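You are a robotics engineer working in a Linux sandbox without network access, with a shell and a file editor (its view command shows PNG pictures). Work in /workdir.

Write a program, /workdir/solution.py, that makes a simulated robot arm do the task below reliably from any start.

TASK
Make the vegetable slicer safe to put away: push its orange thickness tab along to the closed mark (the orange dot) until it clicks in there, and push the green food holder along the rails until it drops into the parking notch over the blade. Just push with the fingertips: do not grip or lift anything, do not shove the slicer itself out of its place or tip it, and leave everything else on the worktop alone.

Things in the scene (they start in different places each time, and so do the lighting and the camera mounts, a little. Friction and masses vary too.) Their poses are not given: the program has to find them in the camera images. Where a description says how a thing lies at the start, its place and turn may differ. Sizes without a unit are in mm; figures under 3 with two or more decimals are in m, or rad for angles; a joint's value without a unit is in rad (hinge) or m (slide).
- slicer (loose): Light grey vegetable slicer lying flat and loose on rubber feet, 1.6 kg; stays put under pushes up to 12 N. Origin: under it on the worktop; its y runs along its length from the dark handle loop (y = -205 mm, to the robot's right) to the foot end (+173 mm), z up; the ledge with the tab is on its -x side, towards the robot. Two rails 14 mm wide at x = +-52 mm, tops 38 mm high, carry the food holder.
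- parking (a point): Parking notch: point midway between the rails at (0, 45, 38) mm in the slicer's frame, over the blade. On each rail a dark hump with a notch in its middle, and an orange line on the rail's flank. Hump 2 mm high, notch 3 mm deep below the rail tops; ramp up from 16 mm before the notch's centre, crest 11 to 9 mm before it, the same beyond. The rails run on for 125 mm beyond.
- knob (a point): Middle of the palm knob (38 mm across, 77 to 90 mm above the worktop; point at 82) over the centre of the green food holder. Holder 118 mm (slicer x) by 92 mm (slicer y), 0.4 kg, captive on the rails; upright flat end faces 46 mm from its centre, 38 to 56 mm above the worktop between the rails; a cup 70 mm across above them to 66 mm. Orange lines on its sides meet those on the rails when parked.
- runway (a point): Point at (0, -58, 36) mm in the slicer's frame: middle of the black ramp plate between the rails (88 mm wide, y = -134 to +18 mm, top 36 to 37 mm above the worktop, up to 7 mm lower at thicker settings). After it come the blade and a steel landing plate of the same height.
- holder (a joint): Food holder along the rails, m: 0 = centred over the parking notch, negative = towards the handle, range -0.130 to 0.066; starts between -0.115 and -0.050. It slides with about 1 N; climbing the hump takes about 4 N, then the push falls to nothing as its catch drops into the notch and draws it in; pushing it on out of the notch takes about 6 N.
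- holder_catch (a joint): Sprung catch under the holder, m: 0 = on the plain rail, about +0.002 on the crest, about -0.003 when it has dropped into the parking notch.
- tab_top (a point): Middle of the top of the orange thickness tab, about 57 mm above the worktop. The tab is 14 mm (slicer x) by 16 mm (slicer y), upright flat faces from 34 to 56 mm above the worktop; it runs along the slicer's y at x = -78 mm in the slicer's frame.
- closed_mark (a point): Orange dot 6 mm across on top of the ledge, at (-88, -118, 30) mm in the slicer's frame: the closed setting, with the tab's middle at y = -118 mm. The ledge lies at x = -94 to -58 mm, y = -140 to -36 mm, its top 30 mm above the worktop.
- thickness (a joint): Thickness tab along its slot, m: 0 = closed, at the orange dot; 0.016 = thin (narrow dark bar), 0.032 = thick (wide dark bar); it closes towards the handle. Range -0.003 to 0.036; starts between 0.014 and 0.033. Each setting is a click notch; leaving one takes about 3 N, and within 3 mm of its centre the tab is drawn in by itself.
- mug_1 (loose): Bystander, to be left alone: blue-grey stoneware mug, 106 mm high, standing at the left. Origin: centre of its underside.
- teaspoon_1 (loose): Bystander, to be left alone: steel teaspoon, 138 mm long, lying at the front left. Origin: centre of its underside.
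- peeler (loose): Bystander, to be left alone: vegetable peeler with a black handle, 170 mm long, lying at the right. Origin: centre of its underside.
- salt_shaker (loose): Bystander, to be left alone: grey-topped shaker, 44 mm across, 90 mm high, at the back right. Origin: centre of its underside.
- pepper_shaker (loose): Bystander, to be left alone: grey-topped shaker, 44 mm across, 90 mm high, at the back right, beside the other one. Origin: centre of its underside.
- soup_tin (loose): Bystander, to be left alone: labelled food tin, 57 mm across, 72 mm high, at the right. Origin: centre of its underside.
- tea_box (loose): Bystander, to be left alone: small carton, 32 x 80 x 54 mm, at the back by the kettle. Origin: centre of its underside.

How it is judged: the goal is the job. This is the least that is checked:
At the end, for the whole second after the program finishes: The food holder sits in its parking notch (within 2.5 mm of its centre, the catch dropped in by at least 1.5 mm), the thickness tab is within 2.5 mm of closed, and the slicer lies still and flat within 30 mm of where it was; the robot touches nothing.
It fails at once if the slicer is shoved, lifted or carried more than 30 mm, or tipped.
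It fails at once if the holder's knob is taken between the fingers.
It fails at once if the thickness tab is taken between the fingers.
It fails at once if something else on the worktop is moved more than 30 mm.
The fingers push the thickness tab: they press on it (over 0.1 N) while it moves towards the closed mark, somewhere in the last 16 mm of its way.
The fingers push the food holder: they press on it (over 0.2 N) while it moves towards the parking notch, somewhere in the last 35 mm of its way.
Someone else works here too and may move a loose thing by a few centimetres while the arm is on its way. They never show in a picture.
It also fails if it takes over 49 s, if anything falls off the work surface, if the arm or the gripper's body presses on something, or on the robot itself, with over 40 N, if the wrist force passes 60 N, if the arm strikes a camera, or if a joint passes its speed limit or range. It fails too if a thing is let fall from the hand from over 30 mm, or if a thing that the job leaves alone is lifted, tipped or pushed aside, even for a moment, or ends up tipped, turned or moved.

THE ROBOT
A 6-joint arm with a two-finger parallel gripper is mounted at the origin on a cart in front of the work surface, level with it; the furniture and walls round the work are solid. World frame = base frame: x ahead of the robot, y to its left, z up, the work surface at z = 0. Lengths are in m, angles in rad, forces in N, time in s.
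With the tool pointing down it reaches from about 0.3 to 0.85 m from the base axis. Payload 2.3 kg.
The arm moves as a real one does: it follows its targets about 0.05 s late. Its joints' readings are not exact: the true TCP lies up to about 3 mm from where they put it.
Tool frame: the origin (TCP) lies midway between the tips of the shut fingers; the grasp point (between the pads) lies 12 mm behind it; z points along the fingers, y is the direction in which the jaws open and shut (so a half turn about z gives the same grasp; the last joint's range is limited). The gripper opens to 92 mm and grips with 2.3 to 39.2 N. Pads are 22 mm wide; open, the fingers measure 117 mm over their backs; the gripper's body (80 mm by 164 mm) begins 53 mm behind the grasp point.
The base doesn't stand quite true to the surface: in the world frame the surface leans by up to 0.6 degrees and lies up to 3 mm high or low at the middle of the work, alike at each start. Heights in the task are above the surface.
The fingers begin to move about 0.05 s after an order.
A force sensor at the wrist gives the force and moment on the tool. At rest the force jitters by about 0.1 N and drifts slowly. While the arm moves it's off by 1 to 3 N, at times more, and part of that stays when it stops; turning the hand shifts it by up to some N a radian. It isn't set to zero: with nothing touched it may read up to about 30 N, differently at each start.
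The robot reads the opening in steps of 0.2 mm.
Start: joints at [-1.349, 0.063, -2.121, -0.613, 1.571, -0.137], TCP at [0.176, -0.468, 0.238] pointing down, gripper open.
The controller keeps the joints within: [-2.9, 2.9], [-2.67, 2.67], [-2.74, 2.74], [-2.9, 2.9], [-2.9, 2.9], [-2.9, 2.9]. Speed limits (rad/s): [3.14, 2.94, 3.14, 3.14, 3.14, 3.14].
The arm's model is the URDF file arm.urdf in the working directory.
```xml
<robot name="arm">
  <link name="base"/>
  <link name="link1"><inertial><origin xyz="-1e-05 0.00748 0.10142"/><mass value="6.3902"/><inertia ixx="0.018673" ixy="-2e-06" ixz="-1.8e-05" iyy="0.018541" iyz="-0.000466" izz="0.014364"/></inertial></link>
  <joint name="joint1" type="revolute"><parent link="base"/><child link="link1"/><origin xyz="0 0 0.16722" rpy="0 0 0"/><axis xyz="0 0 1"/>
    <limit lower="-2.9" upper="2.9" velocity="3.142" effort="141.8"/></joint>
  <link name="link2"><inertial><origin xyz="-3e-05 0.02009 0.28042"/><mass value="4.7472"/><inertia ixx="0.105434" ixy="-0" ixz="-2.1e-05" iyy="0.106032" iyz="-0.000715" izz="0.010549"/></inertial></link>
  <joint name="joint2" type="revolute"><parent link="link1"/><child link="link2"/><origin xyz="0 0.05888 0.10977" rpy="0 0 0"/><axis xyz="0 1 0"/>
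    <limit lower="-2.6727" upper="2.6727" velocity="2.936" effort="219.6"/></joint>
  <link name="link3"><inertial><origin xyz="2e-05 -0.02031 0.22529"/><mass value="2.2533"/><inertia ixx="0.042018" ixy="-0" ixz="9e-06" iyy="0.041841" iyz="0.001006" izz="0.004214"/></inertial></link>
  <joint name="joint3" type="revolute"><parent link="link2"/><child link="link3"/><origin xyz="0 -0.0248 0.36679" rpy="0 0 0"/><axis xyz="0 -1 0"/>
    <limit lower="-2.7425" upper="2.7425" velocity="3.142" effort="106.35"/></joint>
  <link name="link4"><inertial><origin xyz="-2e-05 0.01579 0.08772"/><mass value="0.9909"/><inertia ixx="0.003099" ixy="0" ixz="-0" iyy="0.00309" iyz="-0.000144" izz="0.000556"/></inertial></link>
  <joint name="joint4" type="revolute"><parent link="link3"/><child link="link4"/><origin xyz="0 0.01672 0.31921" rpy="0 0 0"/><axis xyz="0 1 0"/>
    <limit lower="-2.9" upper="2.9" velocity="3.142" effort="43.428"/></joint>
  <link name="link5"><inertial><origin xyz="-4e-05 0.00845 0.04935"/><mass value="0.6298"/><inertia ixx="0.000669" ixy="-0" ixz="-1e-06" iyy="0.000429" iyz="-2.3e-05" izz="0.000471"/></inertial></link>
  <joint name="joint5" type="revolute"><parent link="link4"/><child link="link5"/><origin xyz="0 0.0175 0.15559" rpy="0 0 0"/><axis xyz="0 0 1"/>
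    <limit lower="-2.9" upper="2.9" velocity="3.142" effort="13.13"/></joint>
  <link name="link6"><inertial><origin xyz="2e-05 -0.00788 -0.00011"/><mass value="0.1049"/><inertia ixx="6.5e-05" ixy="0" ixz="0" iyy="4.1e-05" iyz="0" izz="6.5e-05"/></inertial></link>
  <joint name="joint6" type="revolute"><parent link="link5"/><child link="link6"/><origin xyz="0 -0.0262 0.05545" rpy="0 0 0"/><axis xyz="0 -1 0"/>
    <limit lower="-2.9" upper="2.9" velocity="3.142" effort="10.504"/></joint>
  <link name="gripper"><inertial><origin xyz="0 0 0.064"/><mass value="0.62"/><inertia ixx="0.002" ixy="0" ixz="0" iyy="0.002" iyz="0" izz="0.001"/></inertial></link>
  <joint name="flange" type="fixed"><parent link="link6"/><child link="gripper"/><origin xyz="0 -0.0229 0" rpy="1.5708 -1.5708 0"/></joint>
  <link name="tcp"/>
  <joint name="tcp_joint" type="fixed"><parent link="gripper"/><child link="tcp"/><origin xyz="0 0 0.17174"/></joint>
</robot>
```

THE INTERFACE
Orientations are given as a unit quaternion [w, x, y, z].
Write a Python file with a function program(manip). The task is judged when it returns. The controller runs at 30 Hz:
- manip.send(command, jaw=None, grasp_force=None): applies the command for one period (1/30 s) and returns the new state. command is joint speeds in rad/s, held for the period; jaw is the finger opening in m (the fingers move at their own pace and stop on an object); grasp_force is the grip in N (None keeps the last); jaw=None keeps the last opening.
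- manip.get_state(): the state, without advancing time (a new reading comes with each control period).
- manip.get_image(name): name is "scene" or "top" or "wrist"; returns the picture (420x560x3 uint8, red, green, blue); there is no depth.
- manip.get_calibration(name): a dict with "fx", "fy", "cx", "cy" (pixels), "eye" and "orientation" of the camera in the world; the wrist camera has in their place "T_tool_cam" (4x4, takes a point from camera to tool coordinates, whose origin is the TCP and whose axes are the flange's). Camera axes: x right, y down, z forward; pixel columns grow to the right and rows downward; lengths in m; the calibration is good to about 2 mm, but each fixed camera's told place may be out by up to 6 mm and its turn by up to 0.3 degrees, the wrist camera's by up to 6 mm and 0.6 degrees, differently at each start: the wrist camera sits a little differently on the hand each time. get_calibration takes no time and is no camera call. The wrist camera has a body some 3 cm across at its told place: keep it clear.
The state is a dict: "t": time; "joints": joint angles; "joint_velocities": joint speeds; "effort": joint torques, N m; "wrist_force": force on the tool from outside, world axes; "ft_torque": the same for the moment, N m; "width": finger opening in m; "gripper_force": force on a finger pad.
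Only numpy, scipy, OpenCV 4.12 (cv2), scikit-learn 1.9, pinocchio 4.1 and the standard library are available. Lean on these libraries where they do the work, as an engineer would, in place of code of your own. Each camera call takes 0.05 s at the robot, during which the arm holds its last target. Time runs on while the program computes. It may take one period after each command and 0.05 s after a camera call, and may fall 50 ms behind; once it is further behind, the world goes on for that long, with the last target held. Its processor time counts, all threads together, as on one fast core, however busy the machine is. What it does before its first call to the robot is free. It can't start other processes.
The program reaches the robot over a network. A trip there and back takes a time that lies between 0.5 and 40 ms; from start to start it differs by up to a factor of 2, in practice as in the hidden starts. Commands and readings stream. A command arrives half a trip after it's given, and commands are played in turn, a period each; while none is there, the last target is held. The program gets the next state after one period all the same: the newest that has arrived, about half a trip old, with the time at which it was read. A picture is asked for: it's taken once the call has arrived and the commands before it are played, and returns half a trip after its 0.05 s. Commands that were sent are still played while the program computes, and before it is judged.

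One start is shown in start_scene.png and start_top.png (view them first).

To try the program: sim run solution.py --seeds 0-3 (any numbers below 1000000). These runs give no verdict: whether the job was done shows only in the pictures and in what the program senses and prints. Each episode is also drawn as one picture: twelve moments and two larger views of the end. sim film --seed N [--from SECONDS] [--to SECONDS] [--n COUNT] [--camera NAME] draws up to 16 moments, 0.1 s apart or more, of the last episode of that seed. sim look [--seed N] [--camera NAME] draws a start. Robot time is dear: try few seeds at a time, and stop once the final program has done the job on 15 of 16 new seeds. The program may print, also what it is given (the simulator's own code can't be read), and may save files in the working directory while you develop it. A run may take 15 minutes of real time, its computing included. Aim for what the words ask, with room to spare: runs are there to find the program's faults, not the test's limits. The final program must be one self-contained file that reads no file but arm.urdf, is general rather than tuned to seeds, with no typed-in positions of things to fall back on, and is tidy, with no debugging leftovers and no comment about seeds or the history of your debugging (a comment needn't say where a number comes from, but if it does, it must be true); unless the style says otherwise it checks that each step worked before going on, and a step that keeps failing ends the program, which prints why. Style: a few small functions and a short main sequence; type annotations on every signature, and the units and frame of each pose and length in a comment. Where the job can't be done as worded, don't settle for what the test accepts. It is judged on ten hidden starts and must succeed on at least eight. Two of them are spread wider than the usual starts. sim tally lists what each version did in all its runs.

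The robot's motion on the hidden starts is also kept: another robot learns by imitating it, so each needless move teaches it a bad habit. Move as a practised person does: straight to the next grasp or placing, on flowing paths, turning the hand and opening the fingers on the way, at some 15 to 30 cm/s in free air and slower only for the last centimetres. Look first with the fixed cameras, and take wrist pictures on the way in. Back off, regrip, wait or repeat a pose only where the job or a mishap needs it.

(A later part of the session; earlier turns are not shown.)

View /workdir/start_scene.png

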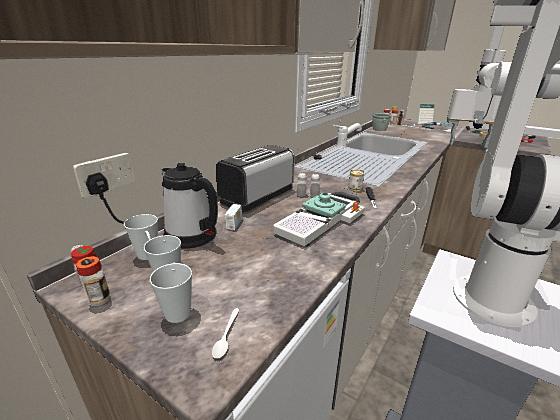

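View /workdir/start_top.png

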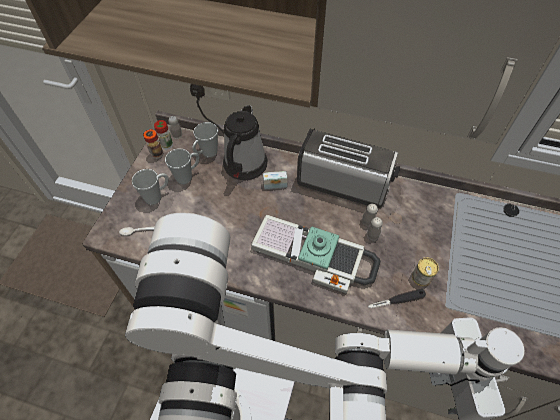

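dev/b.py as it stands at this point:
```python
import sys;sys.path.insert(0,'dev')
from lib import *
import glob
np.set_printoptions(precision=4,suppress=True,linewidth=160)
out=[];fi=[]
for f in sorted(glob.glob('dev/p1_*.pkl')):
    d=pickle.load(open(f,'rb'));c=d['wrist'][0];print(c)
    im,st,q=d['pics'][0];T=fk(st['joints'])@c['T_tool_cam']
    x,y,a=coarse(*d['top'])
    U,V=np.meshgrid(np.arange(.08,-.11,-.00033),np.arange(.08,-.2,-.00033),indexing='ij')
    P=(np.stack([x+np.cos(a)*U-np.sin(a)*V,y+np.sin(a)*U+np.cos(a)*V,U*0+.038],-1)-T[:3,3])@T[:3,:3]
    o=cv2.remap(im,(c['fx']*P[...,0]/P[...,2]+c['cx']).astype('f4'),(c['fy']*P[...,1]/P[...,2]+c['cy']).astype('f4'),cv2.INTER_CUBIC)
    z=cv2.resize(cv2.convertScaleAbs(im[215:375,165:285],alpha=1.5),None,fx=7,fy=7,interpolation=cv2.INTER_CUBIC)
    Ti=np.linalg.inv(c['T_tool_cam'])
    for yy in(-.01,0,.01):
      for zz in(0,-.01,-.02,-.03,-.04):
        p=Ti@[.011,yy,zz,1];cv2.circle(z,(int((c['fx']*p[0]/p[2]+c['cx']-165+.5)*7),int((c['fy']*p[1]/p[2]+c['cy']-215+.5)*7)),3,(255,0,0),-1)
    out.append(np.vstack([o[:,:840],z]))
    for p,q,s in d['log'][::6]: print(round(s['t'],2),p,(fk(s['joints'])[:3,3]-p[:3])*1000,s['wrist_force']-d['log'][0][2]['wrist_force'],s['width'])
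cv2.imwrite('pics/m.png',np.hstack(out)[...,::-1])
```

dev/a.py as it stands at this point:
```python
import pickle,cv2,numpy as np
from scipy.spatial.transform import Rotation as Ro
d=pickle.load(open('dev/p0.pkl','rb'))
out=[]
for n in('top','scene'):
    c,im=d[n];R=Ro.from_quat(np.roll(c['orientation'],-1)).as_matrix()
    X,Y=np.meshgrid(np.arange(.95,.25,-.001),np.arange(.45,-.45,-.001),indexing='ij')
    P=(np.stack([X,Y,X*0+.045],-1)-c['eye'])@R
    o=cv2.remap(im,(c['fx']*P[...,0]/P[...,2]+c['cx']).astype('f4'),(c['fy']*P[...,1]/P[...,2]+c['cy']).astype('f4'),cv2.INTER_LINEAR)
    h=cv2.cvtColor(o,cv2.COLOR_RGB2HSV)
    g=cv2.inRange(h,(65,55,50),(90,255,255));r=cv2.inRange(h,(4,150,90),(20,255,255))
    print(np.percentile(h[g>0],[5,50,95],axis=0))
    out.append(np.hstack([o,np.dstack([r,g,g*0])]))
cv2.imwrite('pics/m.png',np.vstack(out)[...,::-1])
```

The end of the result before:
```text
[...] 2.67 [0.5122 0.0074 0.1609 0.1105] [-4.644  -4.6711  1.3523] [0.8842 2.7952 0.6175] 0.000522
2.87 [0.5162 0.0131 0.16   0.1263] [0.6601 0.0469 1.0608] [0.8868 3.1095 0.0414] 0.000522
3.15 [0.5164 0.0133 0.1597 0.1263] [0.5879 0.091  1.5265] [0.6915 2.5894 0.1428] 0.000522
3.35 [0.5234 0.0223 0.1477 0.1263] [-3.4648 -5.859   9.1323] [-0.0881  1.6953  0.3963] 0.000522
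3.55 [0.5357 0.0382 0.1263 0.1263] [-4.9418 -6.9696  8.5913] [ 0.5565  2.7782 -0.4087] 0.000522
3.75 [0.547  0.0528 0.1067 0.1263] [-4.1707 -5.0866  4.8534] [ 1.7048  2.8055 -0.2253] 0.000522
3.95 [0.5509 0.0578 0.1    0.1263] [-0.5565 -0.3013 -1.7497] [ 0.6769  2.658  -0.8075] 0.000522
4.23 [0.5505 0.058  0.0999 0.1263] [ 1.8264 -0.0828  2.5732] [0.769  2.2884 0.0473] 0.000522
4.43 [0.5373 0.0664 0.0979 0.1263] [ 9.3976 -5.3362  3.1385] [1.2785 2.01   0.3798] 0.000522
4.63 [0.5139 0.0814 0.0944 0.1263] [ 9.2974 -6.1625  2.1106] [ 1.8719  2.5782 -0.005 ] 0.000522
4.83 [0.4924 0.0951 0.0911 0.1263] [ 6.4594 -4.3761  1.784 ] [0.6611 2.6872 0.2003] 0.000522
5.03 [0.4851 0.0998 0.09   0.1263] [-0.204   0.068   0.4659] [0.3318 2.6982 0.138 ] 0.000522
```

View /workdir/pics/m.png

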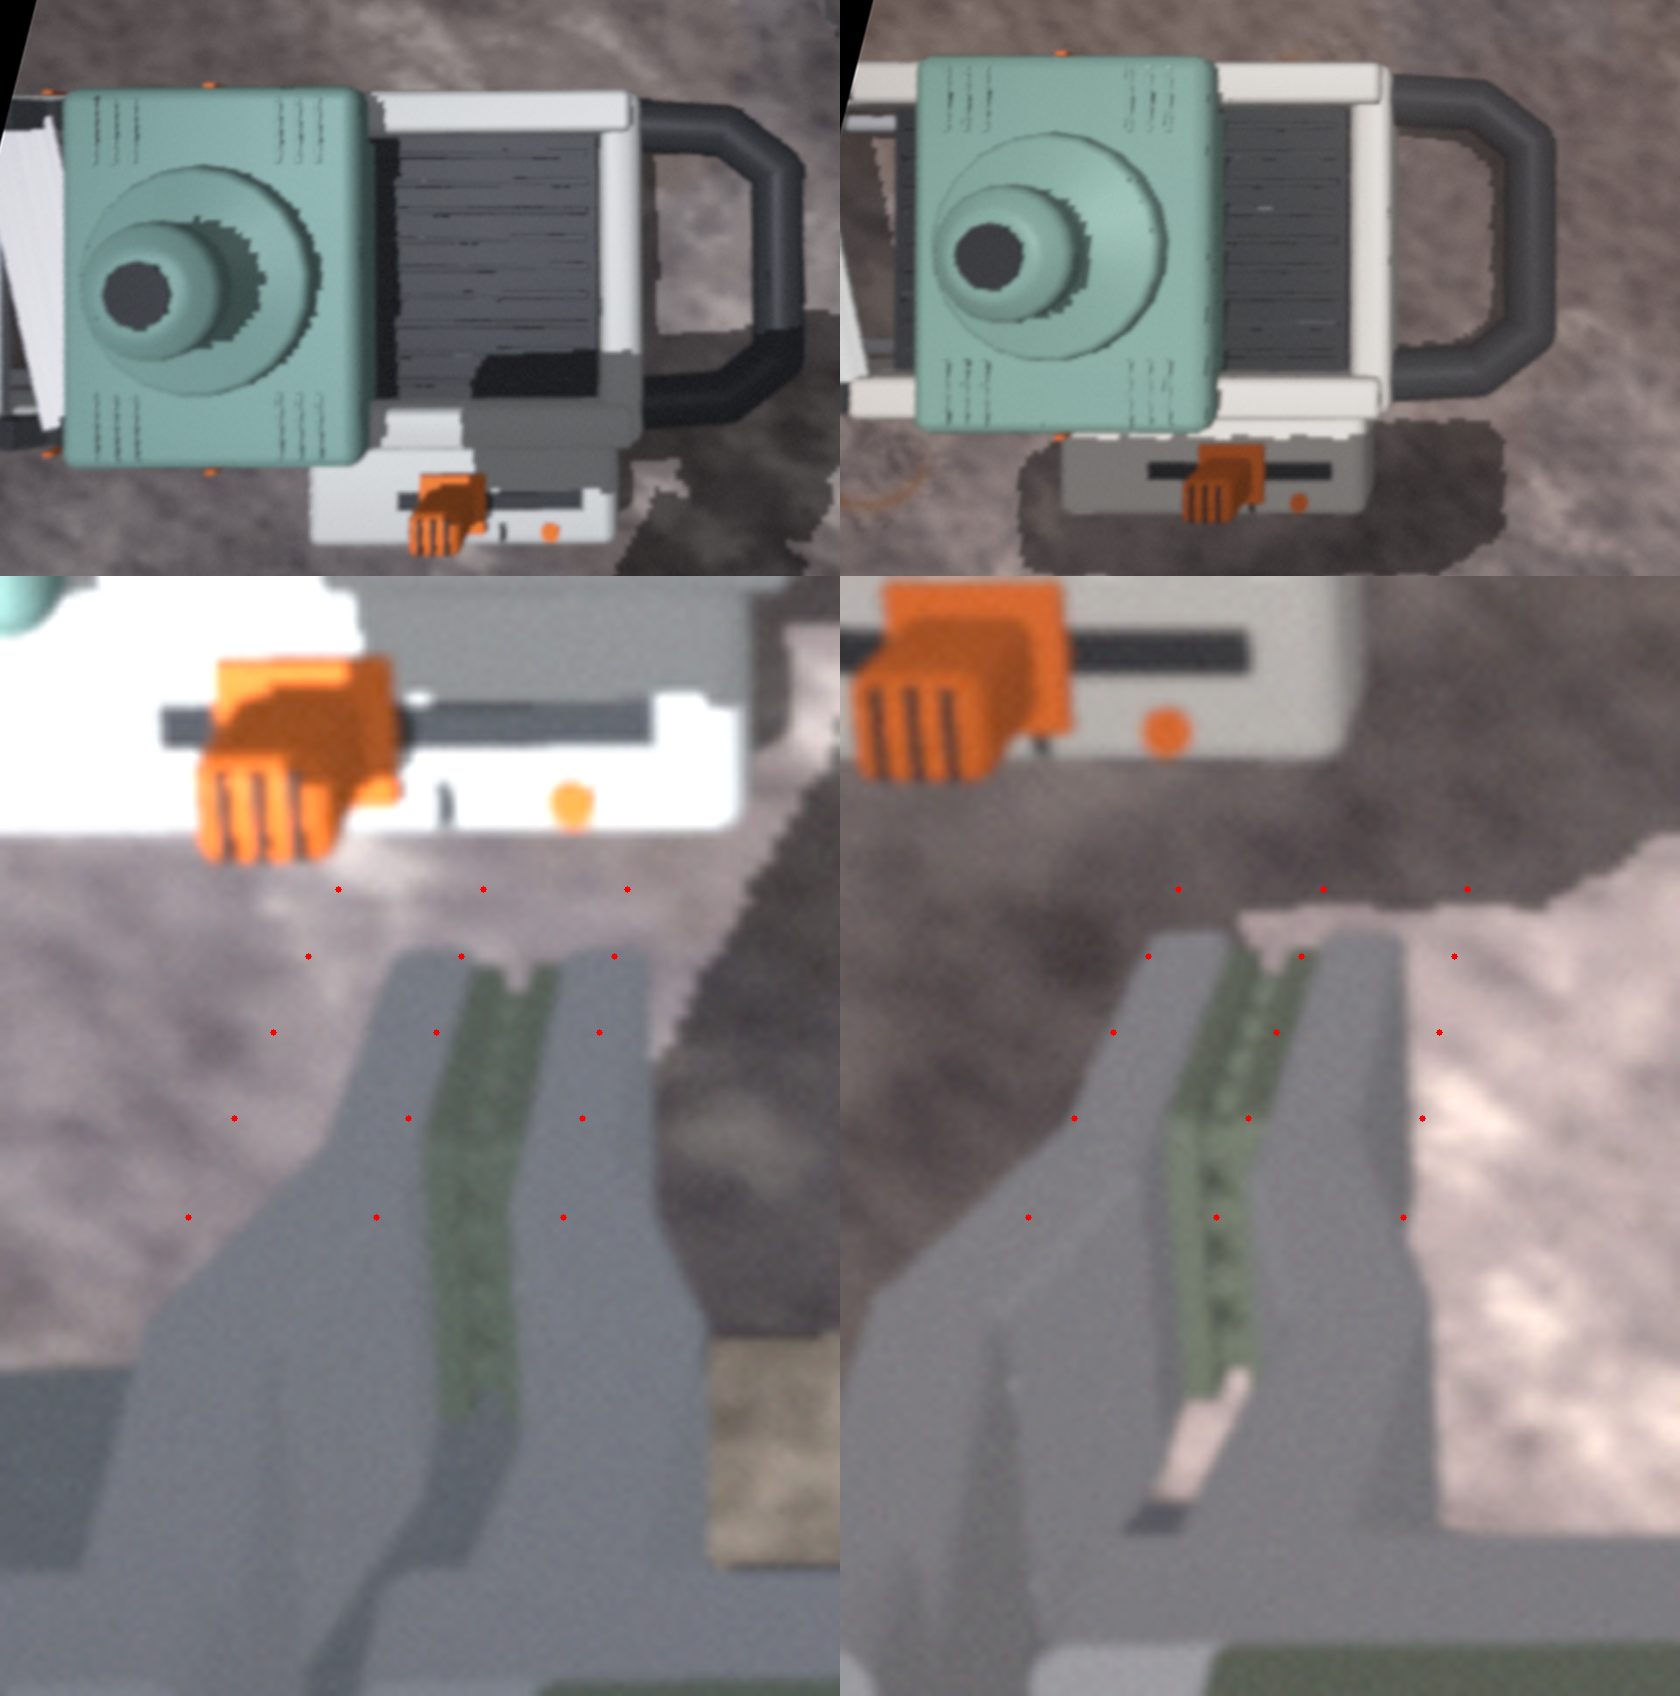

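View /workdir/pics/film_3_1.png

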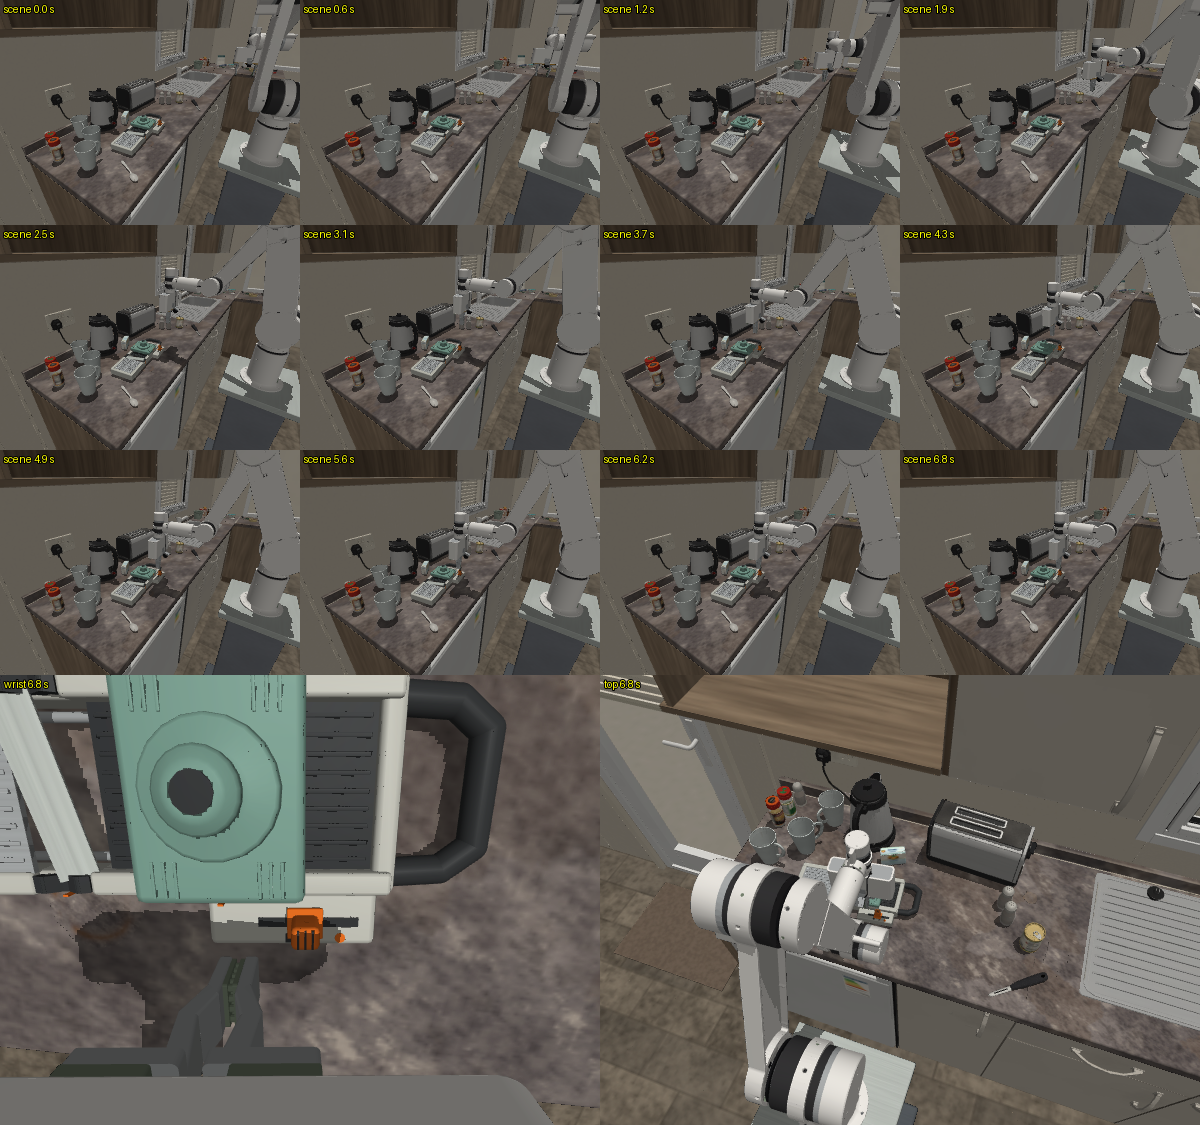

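```bash
cd /workdir; cat > solution.py <<'E'
"""Make the vegetable slicer safe: park its food holder and close its thickness tab.

Both are pushed with the back of the shut fingers. The fixed cameras find the holder; wrist
pictures measure the slicer before each push and check the result after it.

Units are m, rad, s and N. A pose is (x, y, z, yaw) in the world frame. The hand points straight
down with its x axis along the slicer's, so that the backs of the fingers face along the rails.
The holder's and the tab's frames are the slicer's frame, slid along its y to their middles.
"""
from dataclasses import dataclass
from itertools import product
from typing import Any, Callable, Optional, Sequence

import cv2
import numpy as np
import pinocchio as pin
from scipy.ndimage import convolve1d
from scipy.optimize import least_squares
from scipy.spatial.transform import Rotation

Array = np.ndarray
Colour = tuple[tuple[int, int, int], tuple[int, int, int]]  # lowest and highest OpenCV HSV
Leg = tuple[Array, float]  # TCP pose to go to (world) and the speed on the way there (m/s)


def box(centre: Sequence[float], size: Sequence[float], radius: float) -> Array:
    """Points spanning a box with rounded edges; m, in the frame of `centre`."""
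    ball = np.array([d for d in product((-1, 0, 1), repeat=3) if any(d)], float)
    ball *= radius / np.linalg.norm(ball, axis=1, keepdims=True)
    corners = np.array(list(product((-1, 1), repeat=3))) * (np.array(size) / 2 - radius)
    return (corners[:, None] + ball).reshape(-1, 3) + centre


def cylinder(radius: float, bottom: float, top: float) -> Array:
    """Points spanning an upright cylinder round its frame's z axis; m."""
    angles = np.linspace(0, 2 * np.pi, 24, endpoint=False)
    return np.array([(radius * np.cos(a), radius * np.sin(a), z)
                     for a in angles for z in (bottom, top)])


# Convex parts of the holder (body, knob) and the tab (post, foot); m, each in its own frame.
TAB_X = -0.078
HOLDER_HALF, TAB_HALF = 0.046, 0.008  # from the middle to the faces that are pushed
HOLDER_SHAPE = [box((0, 0, 0.047), (0.118, 0.092, 0.018), 0.004), cylinder(0.019, 0.077, 0.086)]
TAB_SHAPE = [box((TAB_X, 0, 0.045), (0.014, 0.016, 0.024), 0.002),
             box((TAB_X, 0, 0.032), (0.020, 0.022, 0.003), 0.001)]

# Places; m, slicer frame.
PARKING_Y = 0.045
MARK_X, MARK_Y, MARK_Z, MARK_RADIUS = -0.088, -0.118, 0.030, 0.003
HOLDER_PUSH_X = -0.020  # between the rails, on the tab's side
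PUSH_Z = 0.046  # fingertips above the rails, below the tops of the holder and the tab
CLEAR_Z = 0.110  # fingertips above the knob
VIEW_X, VIEW_Z = -0.060, 0.160  # TCP from where the wrist camera sees both holder and ledge

# Lengths along the rails; m.
FINGER_HALF = 0.009  # from the TCP to the back of a shut fingertip
RUN_UP = 0.012  # gap between finger and face before a push
DRAW_IN = 0.001  # the last of the way, which is left to the notch
SEATED = 0.002  # largest measured distance from a notch that counts as clicked in

GREEN: Colour = ((68, 38, 35), (94, 255, 255))
ORANGE: Colour = ((4, 135, 55), (20, 255, 255))
PAD_GREEN: Colour = ((35, 25, 25), (72, 140, 170))

PERIOD = 1 / 30
TRAVEL_SPEED, NEAR_SPEED, SLIDE_SPEED, CLICK_SPEED = 0.28, 0.16, 0.08, 0.035  # m/s
PUSH_LIMIT, TRAVEL_LIMIT = 10.0, 25.0  # change in wrist force that stops a move, N
TRIES = 3


class Failure(Exception):
    """A step could not be done; the message says why."""


def shifted(pose: Array, x: float, y: float, z: float) -> Array:
    """World pose of the point (x, y, z), given in m in the frame `pose`."""
    return np.append(to_world(pose, np.array([x, y, z])), pose[3])


def to_world(pose: Array, points: Array) -> Array:
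    """Points (m) from the frame `pose` to the world frame."""
    return points @ pin.rpy.rpyToMatrix(0, 0, pose[3]).T + pose[:3]


@dataclass
class Slicer:
    pose: Array  # the slicer's frame in the world
    holder: float  # m along the slicer's y from the parking notch
    tab: float  # m along the slicer's y from the closed mark

    def at(self, x: float, y: float, z: float) -> Array:
        """World pose of a point given in m in the slicer's frame."""
        return shifted(self.pose, x, y, z)

    def holder_pose(self) -> Array:
        """The holder's frame in the world."""
        return self.at(0, PARKING_Y + self.holder, 0)


@dataclass
class View:
    hsv: Array
    focal: Array  # (fx, fy), pixels
    centre: Array  # (cx, cy), pixels
    camera: Array  # 4x4, from the camera's frame to the world, m

    def project(self, points: Array) -> Array:
        """Pixels of world points (m)."""
        local = (points - self.camera[:3, 3]) @ self.camera[:3, :3]
        return local[:, :2] / local[:, 2:] * self.focal + self.centre

    def on_plane(self, pixels: Array, pose: Array, z: float) -> Array:
        """Where the pixels' rays reach the height z; m, both in the frame `pose`."""
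        turn = pin.rpy.rpyToMatrix(0, 0, pose[3])
        eye = (self.camera[:3, 3] - pose[:3]) @ turn
        rays = np.c_[(pixels - self.centre) / self.focal, np.ones(len(pixels))]
        rays = rays @ self.camera[:3, :3].T @ turn
        return eye + rays * (z - eye[2]) / rays[:, 2:]


class Arm:
    """Moves the downward-pointing, shut hand along smooth paths."""

    def __init__(self, manip: Any) -> None:
        self.model = pin.buildModelFromUrdf("arm.urdf")
        self.data = self.model.createData()
        self.tcp = self.model.getFrameId("tcp")
        self.manip = manip
        self.joints = np.array(manip.get_state()["joints"])  # last target, rad
        tool = self.tool(self.joints)
        self.pose = np.append(tool[:3, 3], np.arctan2(tool[1, 0], tool[0, 0]))  # its TCP pose

    def tool(self, joints: Array) -> Array:
        """4x4 from the tool frame to the world (m) at the given joint angles."""
        pin.framesForwardKinematics(self.model, self.data, joints)
        return self.data.oMf[self.tcp].homogeneous

    def step(self, pose: Array) -> dict[str, Any]:
        """Command a nearby TCP pose (world) for one period and return the new state."""
        turn = pin.rpy.rpyToMatrix(np.pi, 0, pose[3])
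        joints = self.joints
        for _ in range(3):
            tool = self.tool(joints)
            error = np.r_[pose[:3] - tool[:3, 3], pin.log3(turn @ tool[:3, :3].T)]
            jacobian = pin.computeFrameJacobian(self.model, self.data, joints, self.tcp,
                                                pin.LOCAL_WORLD_ALIGNED)
            joints = joints + np.linalg.solve(jacobian, error)
        speeds = (joints - self.joints) / PERIOD
        if (np.any(np.abs(speeds) > 0.8 * self.model.velocityLimit)
                or np.any(np.abs(joints) > self.model.upperPositionLimit - 0.05)):
            raise Failure("the path leads out of the arm's reach")
        self.joints, self.pose = joints, pose
        return self.manip.send(speeds, jaw=0.0)

    def move(self, legs: Sequence[Leg], limit: float, blend: float = 0.4) -> bool:
        """Follow the legs; stop and return False if the wrist force changes by over `limit` N."""
        rest = np.array(self.manip.get_state()["wrist_force"])
        for pose in smooth_path(self.pose, legs, blend):
            if np.linalg.norm(self.step(pose)["wrist_force"] - rest) > limit:
                return False
        return True

    def travel(self, legs: Sequence[Leg], blend: float = 0.4) -> None:
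        """Follow legs on which nothing should be touched."""
        if not self.move(legs, TRAVEL_LIMIT, blend):
            raise Failure("the hand met an obstacle")


def smooth_path(start: Array, legs: Sequence[Leg], blend: float) -> Array:
    """World poses, one per period, with the start, corners and stop rounded over `blend` s."""
    poses = np.array([start] + [pose for pose, _ in legs])
    lengths = np.linalg.norm(np.diff(poses, axis=0) * (1, 1, 1, 0.15), axis=1)  # 0.15 m per rad
    times = np.r_[0, np.cumsum(lengths / [speed for _, speed in legs])]
    half = round(blend / PERIOD / 2)
    clock = np.arange(2 - half, times[-1] / PERIOD + half) * PERIOD
    path = np.column_stack([np.interp(clock, times, column) for column in poses.T])
    window = np.hanning(2 * half + 1)
    return convolve1d(path, window / window.sum(), axis=0, mode="nearest")


def take_view(manip: Any, name: str) -> View:
    """A picture and its told calibration; the wrist camera's place is in the tool frame."""
    told = manip.get_calibration(name)
    camera = np.array(told.get("T_tool_cam", np.eye(4)))
    if name != "wrist":
        camera[:3, :3] = Rotation.from_quat(np.roll(told["orientation"], -1)).as_matrix()
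        camera[:3, 3] = told["eye"]
    return View(cv2.cvtColor(manip.get_image(name), cv2.COLOR_RGB2HSV),
                np.array([told["fx"], told["fy"]]), np.array([told["cx"], told["cy"]]), camera)


def pixels_of(view: View, colour: Colour) -> Array:
    """(column, row) of every pixel of a colour."""
    return np.argwhere(cv2.inRange(view.hsv, *colour))[:, ::-1]


def outlines(view: View, colour: Colour) -> list[Array]:
    """Outlines (pixels) of the patches of a colour, largest first."""
    mask = cv2.morphologyEx(cv2.inRange(view.hsv, *colour), cv2.MORPH_OPEN, np.ones((3, 3)))
    found, _ = cv2.findContours(mask, cv2.RETR_EXTERNAL, cv2.CHAIN_APPROX_NONE)
    return [patch[:, 0] for patch in sorted(found, key=cv2.contourArea, reverse=True)
            if cv2.contourArea(patch) > 150]


def seam_offset(view: View) -> float:
    """Tool y (m) at which the shut pads appear in a tool-frame view; truly they lie at y = 0."""
    pixels = pixels_of(view, PAD_GREEN)
    x, y, _ = view.on_plane(pixels, np.zeros(4), -0.018).T
    y = y[(np.abs(x) < 0.020) & (np.abs(y) < 0.012)]
    if len(y) < 150:
        raise Failure("the wrist camera does not see the fingers shut")
    return float(np.median(y))


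def wrist_view(arm: Arm) -> View:
    """A wrist picture in the world frame, with the camera's mount corrected by the pads."""
    for _ in range(2):  # the arm runs this many periods behind its target
        arm.step(arm.pose)
    view = take_view(arm.manip, "wrist")
    tool = arm.tool(np.array(arm.manip.get_state()["joints"]))
    view.camera[1, 3] -= seam_offset(view)
    view.camera = tool @ view.camera
    return view


def outside(view: View, shape: Sequence[Array], pose: Array, pixels: Array) -> Array:
    """Signed distance (pixels) from the silhouette of a shape at a world pose."""
    distances = []
    for part in shape:
        points = view.project(to_world(pose, part))
        hull = points[cv2.convexHull(points.astype(np.float32), returnPoints=False)[:, 0]]
        normals = (np.roll(hull, -1, axis=0) - hull)[:, ::-1] * (1, -1)
        normals /= np.linalg.norm(normals, axis=1, keepdims=True)
        distances.append(np.max(pixels @ normals.T - np.sum(hull * normals, axis=1), axis=1))
    return np.min(distances, axis=0)


def fit_shape(shape: Sequence[Array], seen: Sequence[tuple[View, Array]], guess: Array,
              freedoms: Array) -> tuple[Array, float]:
    """Fit a shape to outlines by moving it from `guess` along the rows of `freedoms`.

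    Returns its world pose and the share of the outlines that it explains.
    """
    samples = []
    for view, outline in seen:
        uncut = np.all((outline > 1) & (outline < np.array(view.hsv.shape[1::-1]) - 2), axis=1)
        samples.append((view, outline[uncut][::1 + len(outline) // 150]))

    def misfit(change: Array) -> Array:
        """Distance (pixels) of each outline pixel's outer edge from the silhouette."""
        return np.concatenate([outside(view, shape, guess + change @ freedoms, pixels) + 0.5
                               for view, pixels in samples])

    change = np.zeros(len(freedoms))
    for loss, scale in (("soft_l1", 5.0), ("cauchy", 1.0)):
        change = least_squares(misfit, change, loss=loss, f_scale=scale, x_scale=0.02,
                               ftol=1e-3, max_nfev=30).x
    return guess + change @ freedoms, float(np.mean(np.abs(misfit(change)) < 2.5))


def find_holder(manip: Any) -> Array:
    """Rough world pose of the holder from the fixed cameras."""
    views = [take_view(manip, name) for name in ("top", "scene")]
    seen = [(view, outline) for view in views for outline in outlines(view, GREEN)[:1]]
    if not seen:
        raise Failure("the fixed cameras do not see the green holder")
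    view, outline = seen[0]
    x, y, _ = view.on_plane(outline, np.zeros(4), PUSH_Z).mean(axis=0)
    fits = [fit_shape(HOLDER_SHAPE, seen, np.array([x, y, 0, yaw]), np.eye(4)[[0, 1, 3]])
            for yaw in (-0.3, 0.3)]
    return fits[int(np.argmax([share for _, share in fits]))][0]


def measure_holder(view: View, guess: Array, whole: bool) -> Array:
    """World pose of the holder; if it is seen `whole`, its size gives its height as well."""
    for outline in outlines(view, GREEN)[:1]:
        if whole:
            x, y, _ = view.on_plane(outline, guess, PUSH_Z).mean(axis=0)
            guess = shifted(guess, x, y, 0)
        freedoms = np.eye(4) if whole else np.eye(4)[[0, 1, 3]]
        pose, share = fit_shape(HOLDER_SHAPE, [(view, outline)], guess, freedoms)
        if share > 0.6:
            return pose
    raise Failure("the wrist camera does not see the holder")


def measure_tab(view: View, holder: Array) -> float:
    """y of the tab's middle (m) in the frame of the holder, whose world pose is given."""
    along_rails = (shifted(holder, 0, 1, 0) - holder)[None]
    for outline in outlines(view, ORANGE):
        x, y, _ = view.on_plane(outline, holder, PUSH_Z).mean(axis=0)
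        if abs(x - TAB_X) < 0.015 and -0.25 < y < 0.02:
            pose, share = fit_shape(TAB_SHAPE, [(view, outline)], shifted(holder, 0, y, 0),
                                    np.eye(4)[:2])
            if share > 0.5:
                return float((along_rails @ (pose - holder))[0])
    raise Failure("the wrist camera does not see the tab")


def measure_mark(view: View, holder: Array, tab_y: float) -> Optional[float]:
    """y of the closed mark (m, holder frame, as `tab_y`), or None if it is hidden."""
    pixels = pixels_of(view, ORANGE)
    pixels = pixels[outside(view, TAB_SHAPE, shifted(holder, 0, tab_y, 0), pixels) > 1.5]
    x, y, _ = view.on_plane(pixels, holder, MARK_Z).T
    y = y[(np.abs(x - MARK_X) < 2 * MARK_RADIUS) & (y < tab_y - 0.012) & (y > tab_y - 0.042)]
    if len(y) < 20 or np.std(y) < 0.35 * MARK_RADIUS:  # a whole disc spreads by half its radius
        return None
    return float(np.median(y))


def measure_slicer(view: View, holder: Array, travel: Optional[float]) -> Slicer:
    """The slicer round a holder at a world pose.

    `travel` is the holder's place on the rails (m from the notch) if it is known already; it
    stands in for the closed mark, which the tab hides once it is closed.
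    """
    tab_y = measure_tab(view, holder)
    mark_y = measure_mark(view, holder, tab_y)
    if mark_y is None:
        if travel is None:
            raise Failure("the wrist camera does not see the closed mark")
        mark_y = MARK_Y - PARKING_Y - travel
    return Slicer(shifted(holder, 0, mark_y - MARK_Y, 0), MARK_Y - PARKING_Y - mark_y,
                  tab_y - mark_y)


def survey(arm: Arm, holder: Array, travel: Optional[float] = None) -> Slicer:
    """Go above the holder (rough world pose) and measure the slicer, following it if it moved."""
    for _ in range(TRIES):
        arm.travel([(shifted(holder, VIEW_X, -HOLDER_HALF - 0.035, VIEW_Z), TRAVEL_SPEED)], 0.7)
        view = wrist_view(arm)
        try:
            holder = measure_holder(view, holder, whole=True)
            return measure_slicer(view, holder, travel)
        except Failure as reason:
            print(f"Looking again: {reason}")
    raise Failure("the slicer could not be measured")


def check(arm: Arm, expected: Slicer, unhindered: bool, travel: Optional[float]) -> Slicer:
    """Measure the slicer after a push: from where the hand is or, after a mishap, from above."""
    try:
        if not unhindered:
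            raise Failure("the push met too much resistance")
        view = wrist_view(arm)
        return measure_slicer(view, measure_holder(view, expected.holder_pose(), False), travel)
    except Failure as reason:
        print(f"Looking from above: {reason}")
    arm.travel([(shifted(arm.pose, 0, 0, expected.pose[2] + CLEAR_Z - arm.pose[2]), NEAR_SPEED)])
    return survey(arm, expected.holder_pose(), travel)
E
cat > dev/c.py <<'E'
import sys,glob,pickle,time;sys.path.insert(0,'.');sys.path.insert(0,'dev')
from solution import *
import solution as S, lib
np.set_printoptions(precision=4,suppress=True,linewidth=160)
class Fake:
    def __init__(s,d):s.d=d
    def get_calibration(s,n):return s.d[n][0]
    def get_image(s,n):return s.d[n][1]
cols=[]
for f in sorted(glob.glob('dev/p1_*.pkl')):
    d=pickle.load(open(f,'rb'));m=Fake(d);t=time.time();h=find_holder(m);print('coarse',h,time.time()-t);rows=[]
    for im,st,q in d['pics']:
        d['wrist']=(d['wrist'][0],im);t=time.time();v=take_view(m,'wrist');o=seam_offset(v);v.camera[1,3]-=o;v.camera=lib.fk(st['joints'])@v.camera
        hh=measure_holder(v,h,True);r=outside(v,HOLDER_SHAPE,hh,outlines(v,GREEN)[0])+.5
        try:s=measure_slicer(v,hh,None)
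        except Failure as e:s=None
        print(round(o,4),hh,np.percentile(r,[10,50,90]),s,round(time.time()-t,3))
        z=im.copy();z[cv2.inRange(v.hsv,*PAD_GREEN)>0]=(255,0,255);z=cv2.resize(z,None,fx=2,fy=2)
        G=(np.mgrid[:840,:1120][::-1].reshape(2,-1).T-.5)/2
        for sh,p in [(HOLDER_SHAPE,hh)]+([(TAB_SHAPE,s.at(0,MARK_Y+s.tab,0)),([cylinder(.003,.03,.0301)],s.at(MARK_X,MARK_Y,0))] if s else []):
            z[np.abs(outside(v,sh,p,G)).reshape(840,1120)<.27]=(0,0,255)
        rows.append(z[:700,:850])
    cols.append(np.vstack([rows[0],rows[2]]))
cv2.imwrite('pics/m.png',np.hstack(cols)[...,::-1])
E
python3 dev/c.py
```

View /workdir/pics/m.png

```text
coarse [ 0.5458 -0.091   0.     -0.047 ] 0.038489341735839844
0.0016 [ 0.5363 -0.0887  0.0019 -0.0415] [-0.9771  0.0045  0.9059] Slicer(pose=array([ 0.537 , -0.0713,  0.0019, -0.0415]), holder=-0.0623688975214422, tab=0.031920000804366036) 0.022
0.0016 [ 0.5366 -0.0891  0.003  -0.0381] [-1.6503 -0.0484  0.8825] None 0.016
0.0016 [ 0.5369 -0.0892  0.002  -0.0376] [-0.5371  0.0069  0.7224] Slicer(pose=array([ 0.5375, -0.0724,  0.002 , -0.0376]), holder=-0.06180389056193872, tab=0.032384190637419694) 0.027
coarse [0.5649 0.1309 0.     0.13  ] 0.041390419006347656
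-0.0044 [ 0.5631  0.125  -0.0015  0.1259] [-1.0152 -0.0804  0.9693] Slicer(pose=array([ 0.5569,  0.1739, -0.0015,  0.1259]), holder=-0.0943870620725428, tab=0.022265885955320086) 0.02
-0.0044 [0.5636 0.1245 0.0007 0.1271] [-1.3895 -0.0721  0.8847] None 0.014
-0.0044 [0.5644 0.124  0.0009 0.1247] [-21.194   -0.0937   0.4536] Slicer(pose=array([0.5584, 0.1725, 0.0009, 0.1247]), holder=-0.09383248579478365, tab=0.022683567356506416) 0.033
```

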